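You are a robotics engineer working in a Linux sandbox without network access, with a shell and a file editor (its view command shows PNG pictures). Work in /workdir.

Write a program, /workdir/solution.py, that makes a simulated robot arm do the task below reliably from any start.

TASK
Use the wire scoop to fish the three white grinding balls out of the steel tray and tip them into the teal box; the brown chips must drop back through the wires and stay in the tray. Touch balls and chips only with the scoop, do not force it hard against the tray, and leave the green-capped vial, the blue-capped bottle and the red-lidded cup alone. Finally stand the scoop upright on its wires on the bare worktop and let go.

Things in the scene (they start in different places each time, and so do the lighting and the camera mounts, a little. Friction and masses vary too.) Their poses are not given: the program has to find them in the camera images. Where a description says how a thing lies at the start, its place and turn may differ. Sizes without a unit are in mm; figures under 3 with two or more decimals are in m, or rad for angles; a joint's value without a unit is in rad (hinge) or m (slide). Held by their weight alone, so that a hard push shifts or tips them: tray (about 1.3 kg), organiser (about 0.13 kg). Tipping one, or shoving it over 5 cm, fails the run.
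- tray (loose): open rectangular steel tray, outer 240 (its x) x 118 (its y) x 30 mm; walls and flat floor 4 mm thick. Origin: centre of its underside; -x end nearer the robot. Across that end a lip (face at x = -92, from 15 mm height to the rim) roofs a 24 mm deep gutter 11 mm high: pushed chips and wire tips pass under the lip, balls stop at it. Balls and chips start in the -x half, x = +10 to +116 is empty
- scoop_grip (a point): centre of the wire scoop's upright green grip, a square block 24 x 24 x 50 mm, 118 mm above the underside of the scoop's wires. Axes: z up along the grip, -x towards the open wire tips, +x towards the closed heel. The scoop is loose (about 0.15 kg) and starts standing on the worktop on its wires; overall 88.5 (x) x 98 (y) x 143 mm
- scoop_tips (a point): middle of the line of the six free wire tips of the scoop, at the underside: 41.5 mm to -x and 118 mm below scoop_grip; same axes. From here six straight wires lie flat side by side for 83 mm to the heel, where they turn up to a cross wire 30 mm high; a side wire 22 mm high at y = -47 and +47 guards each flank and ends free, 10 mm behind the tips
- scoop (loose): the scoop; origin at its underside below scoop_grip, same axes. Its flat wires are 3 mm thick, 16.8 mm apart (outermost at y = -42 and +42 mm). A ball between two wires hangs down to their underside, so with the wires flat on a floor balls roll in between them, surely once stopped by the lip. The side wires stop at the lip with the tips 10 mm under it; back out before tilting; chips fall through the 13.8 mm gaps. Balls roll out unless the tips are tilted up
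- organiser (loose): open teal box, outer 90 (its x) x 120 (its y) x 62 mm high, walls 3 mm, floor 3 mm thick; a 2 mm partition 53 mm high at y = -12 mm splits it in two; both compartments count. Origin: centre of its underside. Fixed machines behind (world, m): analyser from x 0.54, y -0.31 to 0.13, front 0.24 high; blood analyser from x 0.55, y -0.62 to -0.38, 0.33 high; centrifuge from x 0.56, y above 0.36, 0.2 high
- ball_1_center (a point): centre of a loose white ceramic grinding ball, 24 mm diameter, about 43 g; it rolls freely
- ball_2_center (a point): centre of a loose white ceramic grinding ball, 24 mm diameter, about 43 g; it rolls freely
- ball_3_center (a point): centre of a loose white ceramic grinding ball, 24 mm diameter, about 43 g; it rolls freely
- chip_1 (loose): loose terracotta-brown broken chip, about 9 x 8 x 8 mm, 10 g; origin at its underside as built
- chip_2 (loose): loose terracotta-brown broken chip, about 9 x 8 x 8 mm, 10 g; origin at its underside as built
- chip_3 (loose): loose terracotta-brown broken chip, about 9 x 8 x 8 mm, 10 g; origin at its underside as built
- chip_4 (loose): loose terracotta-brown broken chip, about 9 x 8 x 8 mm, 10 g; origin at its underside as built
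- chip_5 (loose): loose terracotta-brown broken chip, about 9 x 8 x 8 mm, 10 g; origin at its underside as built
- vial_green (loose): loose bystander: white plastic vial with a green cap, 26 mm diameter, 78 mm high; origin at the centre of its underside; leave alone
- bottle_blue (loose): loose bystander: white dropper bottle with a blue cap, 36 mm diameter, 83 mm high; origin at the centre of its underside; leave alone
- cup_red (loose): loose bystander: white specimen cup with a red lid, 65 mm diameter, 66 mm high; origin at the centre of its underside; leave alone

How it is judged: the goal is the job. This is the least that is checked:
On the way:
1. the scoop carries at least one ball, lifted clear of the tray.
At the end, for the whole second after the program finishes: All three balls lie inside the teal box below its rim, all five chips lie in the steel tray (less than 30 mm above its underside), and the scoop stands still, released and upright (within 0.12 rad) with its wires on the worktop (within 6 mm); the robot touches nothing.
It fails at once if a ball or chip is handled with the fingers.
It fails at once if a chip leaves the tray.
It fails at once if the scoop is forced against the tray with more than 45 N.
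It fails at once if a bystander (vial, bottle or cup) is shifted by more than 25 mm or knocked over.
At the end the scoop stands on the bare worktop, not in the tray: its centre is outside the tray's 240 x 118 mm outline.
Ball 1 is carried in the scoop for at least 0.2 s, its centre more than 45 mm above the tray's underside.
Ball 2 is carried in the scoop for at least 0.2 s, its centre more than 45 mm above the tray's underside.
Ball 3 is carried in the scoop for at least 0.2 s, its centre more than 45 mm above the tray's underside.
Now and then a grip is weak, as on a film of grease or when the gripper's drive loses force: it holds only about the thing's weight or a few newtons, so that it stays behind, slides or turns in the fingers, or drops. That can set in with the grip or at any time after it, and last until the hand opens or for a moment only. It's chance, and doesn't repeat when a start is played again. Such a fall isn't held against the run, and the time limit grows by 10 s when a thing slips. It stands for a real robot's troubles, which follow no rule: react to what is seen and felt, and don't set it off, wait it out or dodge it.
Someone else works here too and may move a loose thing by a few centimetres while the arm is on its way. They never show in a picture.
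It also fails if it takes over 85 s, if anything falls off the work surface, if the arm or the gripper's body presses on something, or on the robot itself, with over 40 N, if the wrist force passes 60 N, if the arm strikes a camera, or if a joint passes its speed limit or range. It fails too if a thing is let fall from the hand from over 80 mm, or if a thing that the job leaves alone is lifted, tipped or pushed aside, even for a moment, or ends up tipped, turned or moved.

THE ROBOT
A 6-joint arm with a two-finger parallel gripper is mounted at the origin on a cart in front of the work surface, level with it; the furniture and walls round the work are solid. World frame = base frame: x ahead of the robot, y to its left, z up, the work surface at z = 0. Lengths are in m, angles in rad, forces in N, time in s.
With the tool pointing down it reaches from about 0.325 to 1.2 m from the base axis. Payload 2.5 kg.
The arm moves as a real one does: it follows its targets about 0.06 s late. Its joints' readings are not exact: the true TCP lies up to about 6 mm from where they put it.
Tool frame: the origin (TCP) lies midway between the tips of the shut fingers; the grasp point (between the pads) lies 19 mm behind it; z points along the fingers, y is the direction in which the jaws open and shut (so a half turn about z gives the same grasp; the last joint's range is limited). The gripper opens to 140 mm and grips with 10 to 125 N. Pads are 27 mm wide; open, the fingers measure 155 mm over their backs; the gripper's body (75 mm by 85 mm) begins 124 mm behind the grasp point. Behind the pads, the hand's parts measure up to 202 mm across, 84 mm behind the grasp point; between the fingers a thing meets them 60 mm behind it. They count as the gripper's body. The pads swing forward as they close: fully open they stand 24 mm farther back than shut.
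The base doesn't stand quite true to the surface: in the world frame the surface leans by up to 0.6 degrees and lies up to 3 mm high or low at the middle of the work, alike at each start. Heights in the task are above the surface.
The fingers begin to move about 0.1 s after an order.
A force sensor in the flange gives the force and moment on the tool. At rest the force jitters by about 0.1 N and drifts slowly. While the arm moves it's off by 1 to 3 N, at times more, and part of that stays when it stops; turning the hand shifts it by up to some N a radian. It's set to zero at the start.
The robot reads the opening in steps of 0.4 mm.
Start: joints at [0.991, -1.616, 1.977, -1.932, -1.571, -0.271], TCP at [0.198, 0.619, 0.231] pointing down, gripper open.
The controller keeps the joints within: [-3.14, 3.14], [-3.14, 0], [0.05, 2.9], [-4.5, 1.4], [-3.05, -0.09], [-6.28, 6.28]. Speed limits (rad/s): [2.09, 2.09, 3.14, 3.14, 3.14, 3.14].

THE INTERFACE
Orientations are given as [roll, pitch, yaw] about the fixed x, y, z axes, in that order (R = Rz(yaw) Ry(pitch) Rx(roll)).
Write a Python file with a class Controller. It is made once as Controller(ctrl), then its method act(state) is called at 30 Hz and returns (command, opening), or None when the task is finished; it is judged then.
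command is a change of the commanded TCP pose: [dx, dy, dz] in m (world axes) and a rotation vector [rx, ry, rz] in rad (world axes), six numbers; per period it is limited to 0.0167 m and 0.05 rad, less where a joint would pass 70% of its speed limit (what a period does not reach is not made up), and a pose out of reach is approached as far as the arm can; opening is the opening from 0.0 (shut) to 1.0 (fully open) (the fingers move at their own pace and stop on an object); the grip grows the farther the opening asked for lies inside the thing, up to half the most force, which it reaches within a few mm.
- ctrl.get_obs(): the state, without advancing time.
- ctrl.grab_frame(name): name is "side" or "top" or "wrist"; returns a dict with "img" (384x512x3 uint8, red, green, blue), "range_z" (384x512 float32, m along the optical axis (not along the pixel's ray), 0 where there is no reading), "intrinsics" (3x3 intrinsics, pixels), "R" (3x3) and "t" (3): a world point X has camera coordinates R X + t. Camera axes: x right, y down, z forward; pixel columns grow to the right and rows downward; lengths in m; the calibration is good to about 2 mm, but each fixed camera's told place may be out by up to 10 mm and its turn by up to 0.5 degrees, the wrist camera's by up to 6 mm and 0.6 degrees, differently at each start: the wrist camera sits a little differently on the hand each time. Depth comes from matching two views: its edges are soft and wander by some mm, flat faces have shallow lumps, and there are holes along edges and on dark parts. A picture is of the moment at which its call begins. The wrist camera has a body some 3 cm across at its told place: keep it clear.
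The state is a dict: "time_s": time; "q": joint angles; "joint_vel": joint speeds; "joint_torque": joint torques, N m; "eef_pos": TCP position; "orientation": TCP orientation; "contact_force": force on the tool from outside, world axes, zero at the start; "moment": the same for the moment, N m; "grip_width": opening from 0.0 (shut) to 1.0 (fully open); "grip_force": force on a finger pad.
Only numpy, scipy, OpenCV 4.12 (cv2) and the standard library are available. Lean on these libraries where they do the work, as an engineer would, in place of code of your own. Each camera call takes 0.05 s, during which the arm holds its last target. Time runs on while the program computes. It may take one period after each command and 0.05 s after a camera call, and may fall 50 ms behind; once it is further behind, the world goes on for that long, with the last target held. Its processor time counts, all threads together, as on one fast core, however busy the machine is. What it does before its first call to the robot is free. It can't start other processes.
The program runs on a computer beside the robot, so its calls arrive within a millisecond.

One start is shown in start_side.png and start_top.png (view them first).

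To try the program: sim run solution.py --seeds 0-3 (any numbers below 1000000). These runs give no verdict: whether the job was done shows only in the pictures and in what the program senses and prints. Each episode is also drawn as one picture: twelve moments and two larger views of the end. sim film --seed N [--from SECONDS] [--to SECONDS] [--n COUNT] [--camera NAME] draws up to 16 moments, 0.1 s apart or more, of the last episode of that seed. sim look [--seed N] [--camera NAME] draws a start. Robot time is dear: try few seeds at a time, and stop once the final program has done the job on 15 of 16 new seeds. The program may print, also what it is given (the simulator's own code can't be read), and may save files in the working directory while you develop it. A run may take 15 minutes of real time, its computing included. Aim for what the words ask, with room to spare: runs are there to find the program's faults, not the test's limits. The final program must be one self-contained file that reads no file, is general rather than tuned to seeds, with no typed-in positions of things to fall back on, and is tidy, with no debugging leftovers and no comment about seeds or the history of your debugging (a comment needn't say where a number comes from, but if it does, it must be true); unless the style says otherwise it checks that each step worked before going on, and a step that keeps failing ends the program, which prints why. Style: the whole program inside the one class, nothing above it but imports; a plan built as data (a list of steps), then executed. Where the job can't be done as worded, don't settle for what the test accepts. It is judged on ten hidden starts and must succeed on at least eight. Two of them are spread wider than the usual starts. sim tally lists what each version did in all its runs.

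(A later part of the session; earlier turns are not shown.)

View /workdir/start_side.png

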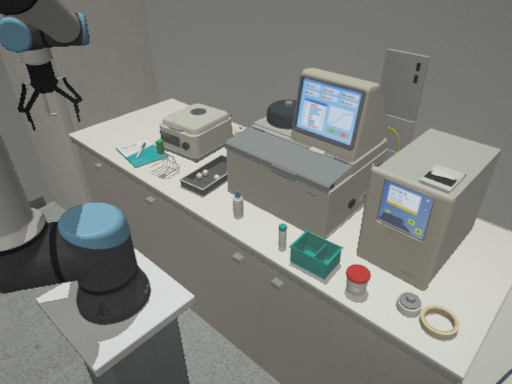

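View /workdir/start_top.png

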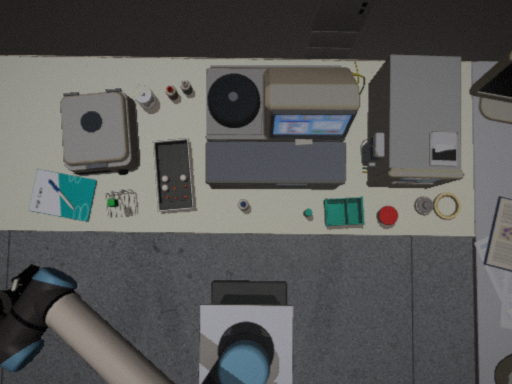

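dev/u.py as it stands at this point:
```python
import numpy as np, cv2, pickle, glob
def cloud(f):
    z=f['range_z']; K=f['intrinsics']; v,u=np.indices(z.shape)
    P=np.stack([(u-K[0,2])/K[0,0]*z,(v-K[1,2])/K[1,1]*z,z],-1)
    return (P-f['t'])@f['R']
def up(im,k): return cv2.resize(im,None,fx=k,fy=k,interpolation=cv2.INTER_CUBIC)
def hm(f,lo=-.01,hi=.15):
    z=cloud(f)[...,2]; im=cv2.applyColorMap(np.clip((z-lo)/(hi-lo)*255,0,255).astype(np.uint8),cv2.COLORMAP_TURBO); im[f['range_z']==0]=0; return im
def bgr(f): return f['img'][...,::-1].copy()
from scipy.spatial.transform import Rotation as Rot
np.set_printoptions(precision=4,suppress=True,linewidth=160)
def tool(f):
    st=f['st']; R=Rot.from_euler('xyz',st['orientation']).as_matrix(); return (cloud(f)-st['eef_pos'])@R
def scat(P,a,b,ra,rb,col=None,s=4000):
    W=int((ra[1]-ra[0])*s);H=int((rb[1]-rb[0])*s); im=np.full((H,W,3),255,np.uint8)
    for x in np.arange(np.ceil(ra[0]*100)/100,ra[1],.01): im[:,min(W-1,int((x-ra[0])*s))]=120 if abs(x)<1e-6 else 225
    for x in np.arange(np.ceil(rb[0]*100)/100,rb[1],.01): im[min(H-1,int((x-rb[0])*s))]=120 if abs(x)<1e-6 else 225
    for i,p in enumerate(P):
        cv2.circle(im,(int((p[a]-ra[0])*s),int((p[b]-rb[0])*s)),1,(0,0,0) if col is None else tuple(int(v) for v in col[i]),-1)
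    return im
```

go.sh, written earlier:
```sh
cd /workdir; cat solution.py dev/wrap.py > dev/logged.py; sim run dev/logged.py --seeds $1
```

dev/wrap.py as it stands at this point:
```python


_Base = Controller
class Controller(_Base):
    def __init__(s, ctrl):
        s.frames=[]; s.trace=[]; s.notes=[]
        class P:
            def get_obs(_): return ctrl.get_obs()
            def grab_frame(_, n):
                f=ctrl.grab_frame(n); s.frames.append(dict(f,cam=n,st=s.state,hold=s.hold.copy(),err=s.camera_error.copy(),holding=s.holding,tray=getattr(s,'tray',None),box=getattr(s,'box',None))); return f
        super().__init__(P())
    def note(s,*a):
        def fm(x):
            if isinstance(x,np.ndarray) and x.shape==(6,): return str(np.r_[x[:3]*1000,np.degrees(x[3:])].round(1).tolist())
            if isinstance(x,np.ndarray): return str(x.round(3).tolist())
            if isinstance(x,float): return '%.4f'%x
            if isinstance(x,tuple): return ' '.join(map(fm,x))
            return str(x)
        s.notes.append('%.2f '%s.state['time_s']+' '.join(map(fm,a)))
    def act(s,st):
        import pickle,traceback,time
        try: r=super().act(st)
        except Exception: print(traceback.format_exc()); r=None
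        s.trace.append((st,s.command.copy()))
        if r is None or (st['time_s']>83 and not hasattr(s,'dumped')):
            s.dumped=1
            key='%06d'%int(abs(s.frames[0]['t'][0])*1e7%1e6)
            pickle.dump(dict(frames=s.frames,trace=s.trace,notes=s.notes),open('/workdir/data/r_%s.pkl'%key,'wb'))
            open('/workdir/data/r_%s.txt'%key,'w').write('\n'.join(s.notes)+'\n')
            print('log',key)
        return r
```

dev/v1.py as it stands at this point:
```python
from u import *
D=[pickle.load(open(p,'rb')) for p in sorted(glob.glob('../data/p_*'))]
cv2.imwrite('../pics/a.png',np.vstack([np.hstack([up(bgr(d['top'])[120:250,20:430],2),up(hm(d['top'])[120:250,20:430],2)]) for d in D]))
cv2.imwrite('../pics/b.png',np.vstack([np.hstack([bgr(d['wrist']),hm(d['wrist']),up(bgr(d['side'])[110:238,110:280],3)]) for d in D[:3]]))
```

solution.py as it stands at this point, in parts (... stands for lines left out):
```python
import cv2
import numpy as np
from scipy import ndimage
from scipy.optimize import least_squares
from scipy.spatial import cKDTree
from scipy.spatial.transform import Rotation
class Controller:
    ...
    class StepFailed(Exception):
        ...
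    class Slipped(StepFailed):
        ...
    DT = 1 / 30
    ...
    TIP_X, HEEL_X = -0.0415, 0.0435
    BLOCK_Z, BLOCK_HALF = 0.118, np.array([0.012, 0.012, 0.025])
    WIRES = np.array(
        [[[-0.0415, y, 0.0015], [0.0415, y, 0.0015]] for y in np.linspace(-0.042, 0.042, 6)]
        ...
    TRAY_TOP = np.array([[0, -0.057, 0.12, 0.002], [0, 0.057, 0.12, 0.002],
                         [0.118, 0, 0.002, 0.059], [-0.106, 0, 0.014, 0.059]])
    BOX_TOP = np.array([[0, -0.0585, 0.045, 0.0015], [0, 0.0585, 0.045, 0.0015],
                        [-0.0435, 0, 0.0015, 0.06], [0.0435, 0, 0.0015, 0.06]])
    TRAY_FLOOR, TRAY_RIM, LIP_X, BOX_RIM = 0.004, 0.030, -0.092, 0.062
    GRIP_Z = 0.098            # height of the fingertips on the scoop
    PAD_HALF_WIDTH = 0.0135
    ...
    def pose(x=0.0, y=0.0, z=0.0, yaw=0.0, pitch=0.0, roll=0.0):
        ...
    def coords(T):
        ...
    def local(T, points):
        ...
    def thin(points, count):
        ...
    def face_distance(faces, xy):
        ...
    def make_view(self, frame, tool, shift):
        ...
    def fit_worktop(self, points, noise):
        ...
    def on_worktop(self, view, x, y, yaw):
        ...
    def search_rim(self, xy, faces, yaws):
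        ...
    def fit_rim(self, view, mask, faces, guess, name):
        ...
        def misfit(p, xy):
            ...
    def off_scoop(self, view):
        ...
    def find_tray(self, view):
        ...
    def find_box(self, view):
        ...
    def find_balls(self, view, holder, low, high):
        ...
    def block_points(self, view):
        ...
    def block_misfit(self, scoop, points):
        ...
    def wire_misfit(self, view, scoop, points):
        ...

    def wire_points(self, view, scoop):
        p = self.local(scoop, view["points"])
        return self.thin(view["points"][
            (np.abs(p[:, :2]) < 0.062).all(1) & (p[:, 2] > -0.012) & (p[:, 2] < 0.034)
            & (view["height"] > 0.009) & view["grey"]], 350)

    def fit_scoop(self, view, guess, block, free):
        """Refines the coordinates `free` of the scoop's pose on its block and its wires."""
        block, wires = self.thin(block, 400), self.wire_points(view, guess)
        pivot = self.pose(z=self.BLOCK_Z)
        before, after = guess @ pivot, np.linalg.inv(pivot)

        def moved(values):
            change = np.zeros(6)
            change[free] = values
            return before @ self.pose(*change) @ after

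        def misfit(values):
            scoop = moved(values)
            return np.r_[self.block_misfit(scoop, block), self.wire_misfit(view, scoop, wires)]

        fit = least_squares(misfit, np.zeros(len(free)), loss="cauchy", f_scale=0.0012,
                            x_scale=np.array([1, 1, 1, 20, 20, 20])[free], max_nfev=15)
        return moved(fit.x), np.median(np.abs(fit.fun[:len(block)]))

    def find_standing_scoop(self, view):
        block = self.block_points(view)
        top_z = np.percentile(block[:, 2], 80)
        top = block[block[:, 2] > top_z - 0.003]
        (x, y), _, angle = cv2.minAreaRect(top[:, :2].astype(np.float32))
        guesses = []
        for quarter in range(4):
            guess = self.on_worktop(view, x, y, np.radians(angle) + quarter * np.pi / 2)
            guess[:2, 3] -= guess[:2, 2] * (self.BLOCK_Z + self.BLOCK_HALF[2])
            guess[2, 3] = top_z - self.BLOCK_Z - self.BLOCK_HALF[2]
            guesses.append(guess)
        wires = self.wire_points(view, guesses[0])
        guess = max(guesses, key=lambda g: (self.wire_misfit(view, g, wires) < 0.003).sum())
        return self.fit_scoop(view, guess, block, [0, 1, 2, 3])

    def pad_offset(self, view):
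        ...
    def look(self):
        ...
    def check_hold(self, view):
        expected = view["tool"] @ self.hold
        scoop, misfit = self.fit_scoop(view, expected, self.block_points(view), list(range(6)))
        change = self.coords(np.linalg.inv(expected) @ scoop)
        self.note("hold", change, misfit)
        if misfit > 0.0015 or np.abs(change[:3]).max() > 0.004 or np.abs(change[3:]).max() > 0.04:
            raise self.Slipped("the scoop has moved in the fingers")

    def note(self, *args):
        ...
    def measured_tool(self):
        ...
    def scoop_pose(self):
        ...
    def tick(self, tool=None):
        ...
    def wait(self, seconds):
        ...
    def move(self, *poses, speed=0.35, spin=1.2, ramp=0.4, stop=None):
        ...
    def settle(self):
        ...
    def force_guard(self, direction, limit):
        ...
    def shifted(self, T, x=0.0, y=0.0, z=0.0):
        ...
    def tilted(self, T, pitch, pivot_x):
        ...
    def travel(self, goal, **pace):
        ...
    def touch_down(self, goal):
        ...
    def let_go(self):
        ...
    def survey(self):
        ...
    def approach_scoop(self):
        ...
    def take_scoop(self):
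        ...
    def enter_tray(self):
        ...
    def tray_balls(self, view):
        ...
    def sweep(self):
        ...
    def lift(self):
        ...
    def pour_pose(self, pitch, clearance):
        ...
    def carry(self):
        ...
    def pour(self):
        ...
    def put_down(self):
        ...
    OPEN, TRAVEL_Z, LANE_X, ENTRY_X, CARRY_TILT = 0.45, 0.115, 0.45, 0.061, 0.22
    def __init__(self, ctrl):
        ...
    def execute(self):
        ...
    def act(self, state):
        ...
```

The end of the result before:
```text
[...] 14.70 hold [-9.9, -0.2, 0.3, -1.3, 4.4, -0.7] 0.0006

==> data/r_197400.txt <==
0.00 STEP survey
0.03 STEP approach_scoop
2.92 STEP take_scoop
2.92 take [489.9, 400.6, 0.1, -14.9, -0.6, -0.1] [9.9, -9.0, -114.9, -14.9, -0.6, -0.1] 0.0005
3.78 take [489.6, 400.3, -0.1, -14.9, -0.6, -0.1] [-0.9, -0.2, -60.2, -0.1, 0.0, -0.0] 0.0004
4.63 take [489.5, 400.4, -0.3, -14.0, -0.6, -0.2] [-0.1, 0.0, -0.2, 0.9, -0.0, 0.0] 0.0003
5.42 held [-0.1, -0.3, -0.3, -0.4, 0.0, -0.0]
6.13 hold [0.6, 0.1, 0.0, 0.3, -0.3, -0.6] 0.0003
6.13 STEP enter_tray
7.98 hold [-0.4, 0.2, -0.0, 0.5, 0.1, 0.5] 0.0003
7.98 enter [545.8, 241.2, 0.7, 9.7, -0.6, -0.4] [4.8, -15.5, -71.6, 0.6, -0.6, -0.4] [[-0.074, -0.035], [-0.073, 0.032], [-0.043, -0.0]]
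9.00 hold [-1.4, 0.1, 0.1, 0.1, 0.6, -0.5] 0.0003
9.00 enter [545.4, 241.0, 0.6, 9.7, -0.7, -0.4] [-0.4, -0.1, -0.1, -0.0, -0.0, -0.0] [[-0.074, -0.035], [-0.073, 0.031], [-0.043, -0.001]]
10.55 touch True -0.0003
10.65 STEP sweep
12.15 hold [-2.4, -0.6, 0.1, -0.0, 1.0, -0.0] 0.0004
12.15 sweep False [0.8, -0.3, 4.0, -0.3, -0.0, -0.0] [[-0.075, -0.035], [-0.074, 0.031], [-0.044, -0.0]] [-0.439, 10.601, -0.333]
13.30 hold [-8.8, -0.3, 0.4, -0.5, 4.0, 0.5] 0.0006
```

```bash
cd /workdir/dev; cat >> u.py <<'E'
import sys,time; sys.path.insert(0,'/workdir')
def ctl():
    from solution import Controller as C
    class X:
        def get_obs(s): return dict(eef_pos=np.zeros(3),orientation=np.zeros(3),time_s=0)
    return C(X())
def view(c,f):
    c.state=f['st']; t=c.measured_tool(); c.hold=f['hold']; c.tray=f['tray']; c.box=f['box']; c.camera_error=f['err']
    return c.make_view(f,t,-t[:3,:3]@f['err']) if f['cam']=='wrist' else c.make_view(f,None,0)
def load(k): return pickle.load(open('/workdir/data/r_%s.pkl'%k,'rb'))
def show(c,T): v=c.coords(T); return np.r_[v[:3]*1000,np.degrees(v[3:])].round(1)
def plot(d,t0,t1,name):
    tr=[s for s,_ in d['trace'] if t0<=s['time_s']<=t1]; t=np.array([s['time_s'] for s in tr])
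    cm=np.array([c[:3,3] for s,c in d['trace'] if t0<=s['time_s']<=t1])
    rows=[]
    for key,sc in (('contact_force',12),('moment',3)):
        Y=np.array([s[key] for s in tr]); Y=Y-Y[0]; im=np.full((300,1400,3),255,np.uint8); im[150]=150
        for k in (-.5,.5): im[int(150-k*150)]=220
        for x in np.arange(np.ceil(t0),t1): u=int((x-t0)/(t1-t0)*1399); im[:,u]=220; cv2.putText(im,'%d'%x,(u,295),0,.4,(0,0,0))
        for j,col in enumerate(((0,0,255),(0,160,0),(255,0,0))): cv2.polylines(im,[np.c_[(t-t0)/(t1-t0)*1399,150-Y[:,j]/sc*150].astype(np.int32)],False,col)
        cv2.putText(im,'%s +-%g'%(key,sc),(5,15),0,.5,(0,0,0)); rows.append(im)
    return np.vstack(rows)
E
cat > t2.py <<'E'
from u import *
c=ctl(); ims=[];pl=[]
for k in ('191517','197400','130589'):
    d=load(k)
    for f in d['frames']:
        if not f['holding']: continue
        v=view(c,f); E=v['tool']@c.hold
        wp=c.wire_points; c.wire_points=lambda v,s:np.zeros((0,3))
        S,e=c.fit_scoop(v,E,c.block_points(v),list(range(6))); c.wire_points=wp
        print(k,round(f['st']['time_s'],1),show(c,np.linalg.inv(E)@S),e)
    ims.append(np.hstack([up(bgr(f)[60:260,160:340],3) for f in d['frames'][-3:]]))
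    if k!='130589': pl.append(plot(d,9,15,''))
cv2.imwrite('../pics/a.png',np.vstack(ims));cv2.imwrite('../pics/b.png',np.vstack(pl))
E
python3 t2.py
```

View /workdir/pics/a.png

View /workdir/pics/b.png

```text
191517 6.5 [ 0.6  0.6  0.   0.6 -0.3 -0.4] 0.00034950718621965665
191517 9.4 [-0.5  0.7  0.1  0.1  0.2 -0.4] 0.0003554537700080759
191517 10.4 [ 0.3  1.7  0.  -0.7 -0.2  1. ] 0.00031568849839464473
191517 13.6 [ 1.   0.1  0.   0.1 -0.5 -0.6] 0.0003146606485552039
191517 14.7 [ 0.5  0.5 -0.  -0.2 -0.2  0.4] 0.00038328072025738905
197400 6.1 [-0.   1.5  0.   0.2 -0.  -0. ] 0.00033819479452058127
197400 8.0 [-1.1  3.1  0.   1.   0.4  1.8] 0.00032293340923673225
197400 9.0 [-0.6  1.8  0.1  0.3  0.3  0.2] 0.0003100863489956295
197400 12.2 [ 0.2  2.   0.  -0.5 -0.1  0.3] 0.00034420888878135963
197400 13.3 [-0.4  0.8  0.1  2.1  0.1  0.7] 0.00033404615344270056
130589 7.5 [ 0.2  1.8 -0.  -0.5 -0.1  0.3] 0.0003456327287510545
130589 11.0 [ 0.  -0.1 -0.1 -0.2 -0.  -0.5] 0.00032402882308291657
130589 11.9 [-0.5  1.5 -0.1 -0.7  0.3  0.3] 0.00035802461541891567
130589 15.1 [-1.5  1.6  0.  -0.   0.7  0.2] 0.0003439184322581376
```

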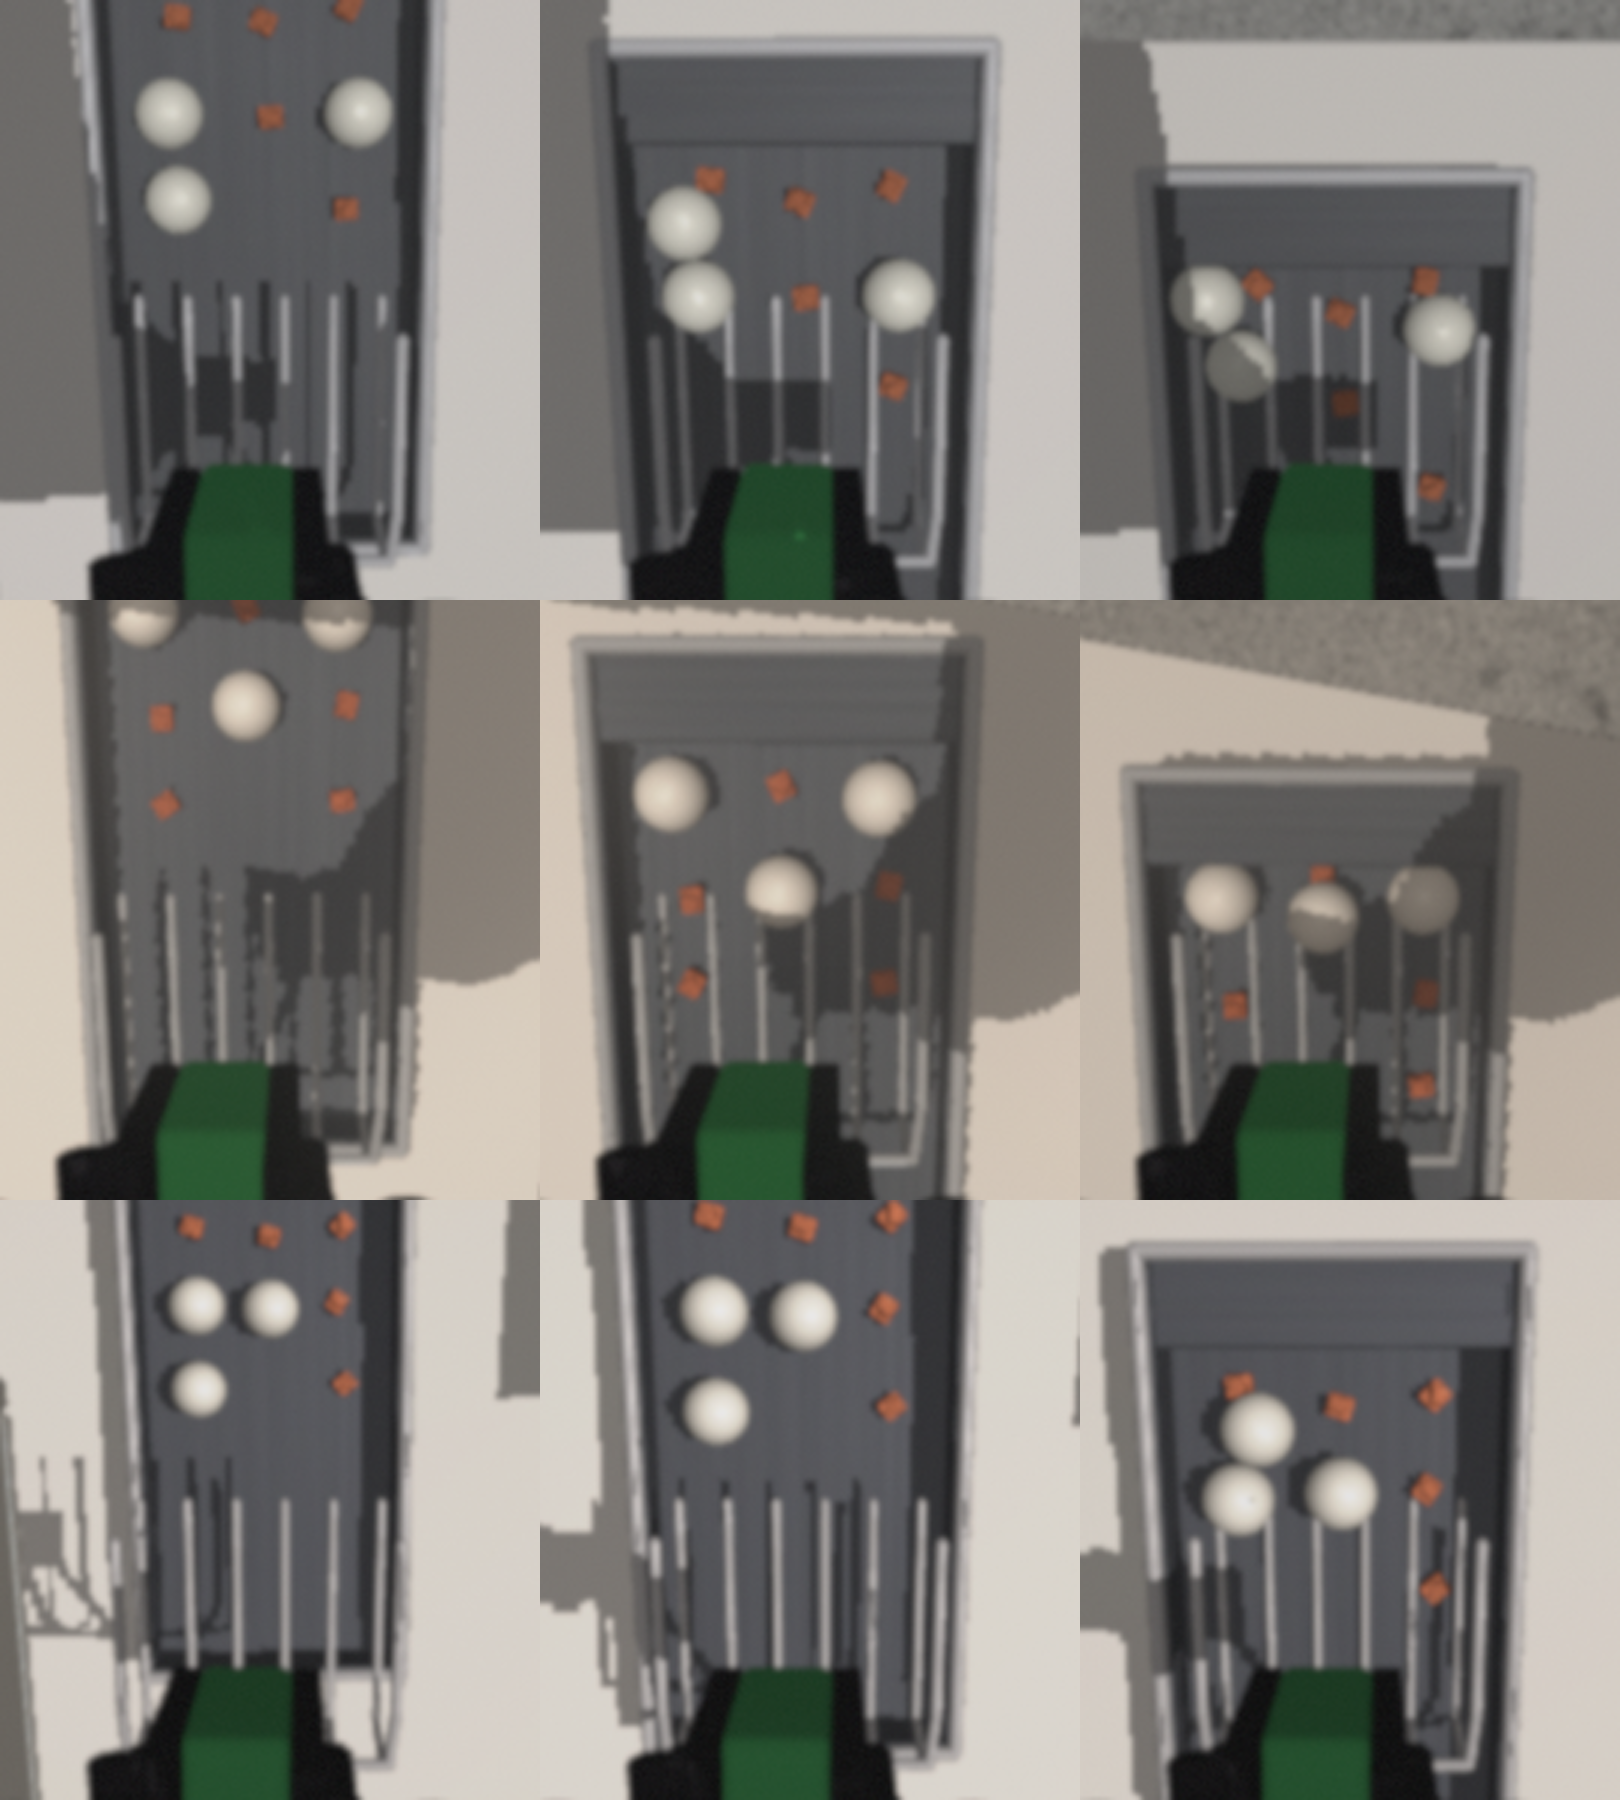

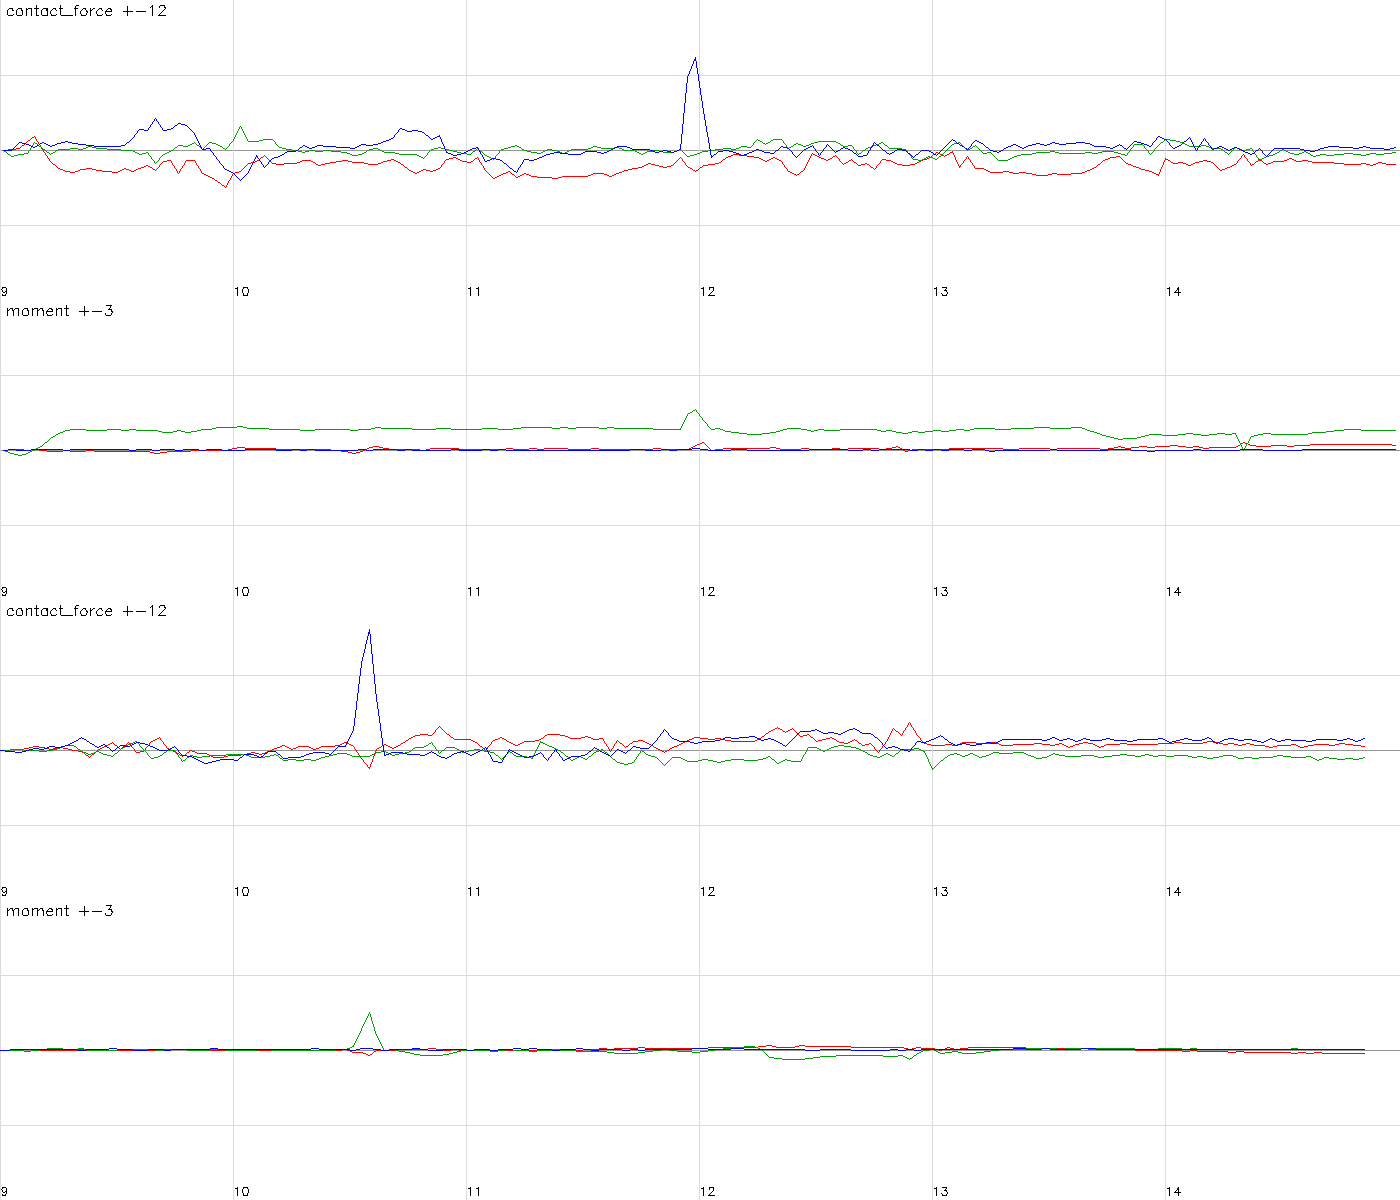

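```bash
cd /workdir; python3 - <<'E'
s=open('solution.py').read()
s=s.replace('''def fit_scoop(self, view, guess, block, free):''','''def fit_scoop(self, view, guess, block, wires, free):''')
s=s.replace('''        block, wires = self.thin(block, 400), self.wire_points(view, guess)
''','''        block = self.thin(block, 400)
''')
s=s.replace("guess, block, [0, 1, 2, 3])","guess, block, wires, [0, 1, 2, 3])")
s=s.replace("self.block_points(view), list(range(6)))","self.block_points(view), np.zeros((0, 3)), [0, 2, 4])")
open('solution.py','w').write(s)
E
rm data/r_*; bash dev/go.sh 0-3; tail -n 100 data/r_*.txt
```

```text
seed 0: ran (36.99 s, 0.06 s of it while the program computed)
  peaks (forces smoothed over 0.04 s; joint_speed as a share of its limit): {'wrist_N': 5.02, 'joint_speed': 0.59}
  printed:
    log 191517
seed 1: ran (8.98 s)
  peaks (forces smoothed over 0.04 s; joint_speed as a share of its limit): {'wrist_N': 5.1, 'joint_speed': 0.44}
  printed:
    take_scoop the scoop has moved in the fingers
    log 197400
seed 2: ran (38.55 s)
  peaks (forces smoothed over 0.04 s; joint_speed as a share of its limit): {'wrist_N': 5.59, 'joint_speed': 0.63}; upsets: ['scoop was moved 19 mm at 4.1 s']
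  printed:
    log 130589
seed 3: ran (37.2 s)
  peaks (forces smoothed over 0.04 s; joint_speed as a share of its limit): {'wrist_N': 5.51, 'joint_speed': 0.59}; upsets: ['scoop was moved 25 mm at 2.6 s']
  printed:
    log 309740
seed 0 drawn, picture: /workdir/pics/film_16_0.png
seed 1 drawn, picture: /workdir/pics/film_16_1.png
seed 2 drawn, picture: /workdir/pics/film_16_2.png
seed 3 drawn, picture: /workdir/pics/film_16_3.png
4 run
==> data/r_130589.txt <==
0.00 STEP survey
0.03 STEP approach_scoop
3.75 STEP take_scoop
3.75 take [466.8, -410.6, 3.2, -11.0, -0.6, -0.3] [-0.7, -7.4, -111.8, -11.0, -0.6, -0.3] 0.0004
4.58 take [483.4, -420.0, 3.3, -11.8, -0.6, -0.3] [17.4, -5.7, -60.1, -0.8, -0.0, 0.0] 0.0003
5.20 take [483.6, -419.5, 3.2, -11.3, -0.6, -0.3] [-0.5, 0.8, -60.1, 0.5, 0.0, 0.0] 0.0004
6.05 take [483.3, -419.2, 3.0, -9.7, -0.6, -0.3] [-0.4, 0.2, -0.2, 1.6, -0.0, 0.0] 0.0003
6.83 held [-0.4, -0.0, -0.3, 0.1, -0.0, 0.0]
7.55 hold [0.1, 0.0, -0.1, -0.0, -0.1, 0.0] 0.0004
7.55 STEP enter_tray
10.97 hold [0.0, 0.0, -0.1, -0.0, -0.1, -0.0] 0.0003
10.97 enter [563.6, 248.9, -0.5, 0.8, -0.5, 0.1] [-6.5, 1.5, -72.9, 0.8, -0.5, 0.1] [[-0.043, -0.03], [-0.042, 0.002], [-0.009, -0.03]]
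11.95 hold [-0.5, 0.0, -0.1, -0.0, 0.3, 0.0] 0.0004
11.95 enter [563.5, 248.3, -0.7, 0.7, -0.5, 0.0] [-0.1, -0.6, -0.3, -0.0, 0.0, -0.0] [[-0.043, -0.03], [-0.042, 0.001], [-0.008, -0.03]]
13.50 touch True -0.0004
13.60 STEP sweep
15.10 hold [-1.5, 0.0, -0.0, 0.0, 0.7, -0.0] 0.0004
15.10 sweep False [0.8, 0.6, 4.0, 0.1, 0.0, -0.0] [[-0.065, -0.025], [-0.043, -0.032], [-0.045, 0.002]] [-1.678, 3.123, -1.372]
16.25 hold [-0.5, 0.0, -0.1, 0.0, 0.2, -0.0] 0.0003
16.25 sweep False [-37.0, 0.2, 4.0, -0.2, 0.0, -0.0] [[-0.08, -0.015], [-0.063, -0.032], [-0.052, 0.001]] [-1.49, 2.994, -1.441]
17.53 hold [-0.0, 0.0, -0.0, -0.0, 0.1, 0.0] 0.0003
17.53 sweep False [-58.1, 0.1, 4.2, 0.0, -0.0, 0.0] [[-0.063, -0.032], [-0.08, -0.016], [-0.063, 0.0]] [-1.371, 2.921, -3.17]
17.53 STEP lift
20.98 hold [0.0, 0.0, -0.1, -0.0, -0.0, -0.0] 0.0004
20.98 lift []
20.98 STEP carry
25.03 STEP pour
25.03 hold [0.1, 0.0, 0.0, -0.0, -0.0, 0.0] 0.0003
25.03 pour [511.1, 448.4, -1.1, -0.5, -0.4, -0.1] [14.0, 6.5, -27.0, 2.9, 0.4, -0.6] -0.0036
25.88 hold [0.1, 0.0, -0.0, -0.0, -0.0, 0.0] 0.0003
25.88 pour [511.5, 448.4, -1.2, -0.2, -0.4, -0.1] [-0.2, 0.3, -0.2, 0.3, 0.0, -0.0] -0.0036
30.13 hold [-2.0, 0.0, -0.1, -0.0, 0.8, 0.0] 0.0004
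30.13 box [[0.03, 0.039], [0.03, 0.006], [-0.005, 0.044]]
30.13 STEP put_down
33.35 hold [-2.2, 0.0, -0.1, -0.0, 1.0, -0.0] 0.0003
35.53 touch True -0.0002
37.20 end [[0.986, 0.169, -0.009, 0.482], [-0.169, 0.986, 0.007, -0.419], [0.01, -0.005, 1.0, 0.003], [0.0, 0.0, 0.0, 1.0]] 0.0004

==> data/r_191517.txt <==
0.00 STEP survey
0.03 STEP approach_scoop
3.35 STEP take_scoop
3.35 take [456.1, -266.1, 5.0, -5.5, -0.8, -1.0] [2.7, -9.1, -110.0, -5.5, -0.8, -1.0] 0.0004
4.18 take [455.7, -265.8, 4.8, -5.3, -0.7, -1.0] [-1.3, 1.4, -60.3, 0.3, 0.1, -0.0] 0.0004
5.03 take [455.4, -264.9, 4.5, -5.1, -0.7, -1.0] [-0.4, 0.9, -0.3, 0.2, -0.0, 0.0] 0.0004
5.82 held [-0.3, -0.3, -0.3, -0.0, -0.0, 0.0]
6.53 hold [0.6, -0.0, 0.0, -0.0, -0.3, 0.0] 0.0004
6.53 STEP enter_tray
9.42 hold [-0.6, 0.0, 0.0, 0.0, 0.3, 0.0] 0.0004
9.42 enter [561.6, 242.7, 1.9, -0.2, -0.6, -0.7] [-5.5, -1.1, -70.4, -0.2, -0.6, -0.7] [[-0.041, 0.034], [-0.041, -0.033], [-0.011, -0.031]]
10.40 hold [0.2, 0.0, 0.0, 0.0, -0.1, -0.0] 0.0003
10.40 enter [561.1, 243.9, 1.8, 0.3, -0.6, -0.7] [-0.5, 1.7, -0.1, 0.5, -0.0, -0.0] [[-0.041, -0.033], [-0.041, 0.033], [-0.012, -0.031]]
11.95 touch True -0.0003
12.05 STEP sweep
13.55 hold [1.1, 0.0, 0.0, -0.0, -0.5, -0.0] 0.0003
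13.55 sweep False [0.6, -0.3, 4.0, 0.0, 0.0, -0.0] [[-0.067, -0.037], [-0.044, 0.033], [-0.043, -0.033]] [-11.804, -10.524, -0.972]
14.70 hold [0.4, -0.0, -0.0, -0.0, -0.2, -0.0] 0.0004
14.70 sweep False [-36.5, 0.0, 4.0, -0.1, -0.0, -0.0] [[-0.08, -0.041], [-0.069, 0.033], [-0.057, -0.032]] [-10.834, -10.669, -1.173]
15.98 hold [0.5, 0.0, -0.0, 0.0, -0.2, 0.0] 0.0004
15.98 sweep False [-54.9, -1.3, 4.1, 1.1, 0.0, 0.0] [[-0.078, 0.031], [-0.079, -0.034], [-0.056, -0.034]] [-10.185, -9.533, -2.68]
15.98 STEP lift
19.40 hold [0.4, 0.0, -0.0, -0.0, -0.2, -0.0] 0.0003
19.40 lift []
19.40 STEP carry
23.38 STEP pour
23.38 hold [1.1, 0.0, -0.0, 0.0, -0.5, -0.0] 0.0003
23.38 pour [474.8, 451.6, 1.1, -2.3, -0.2, 0.6] [17.6, 1.0, -23.9, 1.0, 0.2, -0.8] -0.0036
24.20 hold [0.2, 0.0, 0.0, 0.0, -0.0, 0.0] 0.0003
24.20 pour [474.5, 451.6, 1.0, -2.9, -0.2, 0.6] [0.4, -0.5, 0.0, -0.6, -0.0, 0.1] -0.0036
28.45 hold [0.6, 0.0, -0.0, -0.0, -0.3, -0.0] 0.0004
28.45 box [[0.026, 0.027], [0.004, 0.039], [0.024, -0.028]]
28.45 STEP put_down
31.77 hold [-0.1, 0.0, -0.1, -0.0, 0.0, 0.0] 0.0003
33.92 touch True -0.0001
35.58 end [[0.996, 0.086, -0.011, 0.455], [-0.086, 0.996, 0.019, -0.267], [0.013, -0.018, 1.0, 0.005], [0.0, 0.0, 0.0, 1.0]] 0.0004

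==> data/r_197400.txt <==
0.00 STEP survey
0.03 STEP approach_scoop
2.92 STEP take_scoop
2.92 take [489.9, 400.6, 0.1, -14.9, -0.6, -0.1] [9.9, -9.0, -114.9, -14.9, -0.6, -0.1] 0.0005
3.78 take [489.6, 400.3, -0.1, -14.9, -0.6, -0.1] [-0.9, -0.2, -60.2, -0.1, 0.0, -0.0] 0.0004
4.63 take [489.5, 400.4, -0.3, -14.0, -0.6, -0.2] [-0.1, 0.0, -0.2, 0.9, -0.0, 0.0] 0.0003
5.42 held [-0.1, -0.4, -0.2, -0.6, -0.0, -0.0]
6.13 hold [-26.6, 0.0, -3.8, 0.0, 11.3, -0.0] 0.0003

==> data/r_309740.txt <==
0.00 STEP survey
0.03 STEP approach_scoop
3.45 STEP take_scoop
3.45 take [453.5, -256.5, 5.4, -0.5, -0.7, -0.9] [-7.9, 25.1, -109.6, -0.5, -0.7, -0.9] 0.0004
4.32 take [452.7, -256.1, 5.6, 0.5, -0.7, -0.9] [-1.5, 1.3, -59.8, 1.0, -0.0, 0.0] 0.0004
5.13 take [452.7, -255.8, 5.3, 0.3, -0.7, -0.9] [-0.0, 0.3, -0.3, -0.2, -0.0, 0.0] 0.0004
5.92 held [-0.2, -0.1, -0.4, -1.3, 0.1, 0.0]
6.63 hold [0.1, 0.0, 0.0, 0.0, -0.0, 0.0] 0.0004
6.63 STEP enter_tray
9.55 hold [-0.3, 0.0, 0.0, 0.0, 0.1, 0.0] 0.0004
9.55 enter [583.1, 253.9, 2.9, 6.0, -0.7, -0.5] [1.5, 11.8, -69.4, 1.4, -0.7, -0.5] [[-0.078, 0.035], [-0.044, -0.001], [-0.009, -0.03]]
10.53 hold [0.3, 0.0, -0.0, -0.0, -0.2, 0.0] 0.0004
10.53 enter [582.6, 254.3, 2.7, 6.0, -0.7, -0.5] [-0.4, 0.5, -0.2, 0.0, -0.0, 0.0] [[-0.077, 0.035], [-0.045, -0.0], [-0.009, -0.029]]
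12.08 touch True -0.0004
12.18 STEP sweep
13.68 hold [0.2, -0.0, -0.0, 0.0, -0.1, -0.0] 0.0004
13.68 sweep False [0.7, 0.0, 3.9, 0.1, 0.0, 0.0] [[-0.078, 0.035], [-0.045, -0.0], [-0.033, -0.033]] [-2.367, -0.806, -1.334]
14.83 hold [0.3, 0.0, -0.0, 0.0, -0.1, -0.0] 0.0004
14.83 sweep False [-36.7, 0.2, 3.9, -0.1, -0.0, -0.0] [[-0.079, 0.033], [-0.074, -0.0], [-0.051, -0.033]] [-3.843, -0.709, -2.072]
16.12 hold [-0.2, 0.0, -0.0, 0.0, 0.1, -0.0] 0.0004
16.12 sweep False [-58.1, -0.1, 4.0, -0.2, 0.0, 0.0] [[-0.077, -0.0], [-0.079, 0.033], [-0.052, -0.033]] [-1.064, -1.33, -2.549]
16.12 STEP lift
19.57 hold [0.1, -0.0, 0.0, 0.0, -0.1, 0.0] 0.0004
19.57 lift []
19.57 STEP carry
23.68 STEP pour
23.68 hold [0.6, -0.0, -0.0, 0.0, -0.3, -0.0] 0.0004
23.68 pour [466.3, 423.7, 2.4, 5.5, -0.2, 0.4] [8.0, -11.2, -24.7, 2.0, 0.2, -0.8] -0.0036
24.50 hold [0.4, -0.0, 0.1, -0.0, -0.2, 0.0] 0.0003
24.50 pour [466.3, 423.3, 2.1, 5.6, -0.2, 0.3] [0.2, 0.5, -0.3, 0.1, 0.0, -0.0] -0.0036
28.75 hold [-1.1, 0.0, -0.0, -0.0, 0.5, 0.0] 0.0003
28.75 box [[0.029, 0.025], [0.03, -0.039], [0.014, 0.043]]
28.75 STEP put_down
32.03 hold [-2.1, 0.0, -0.1, -0.0, 0.9, 0.0] 0.0004
34.18 touch True -0.0001
35.85 end [[1.0, -0.012, -0.013, 0.451], [0.013, 1.0, 0.015, -0.257], [0.013, -0.015, 1.0, 0.006], [0.0, 0.0, 0.0, 1.0]] 0.0004
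```

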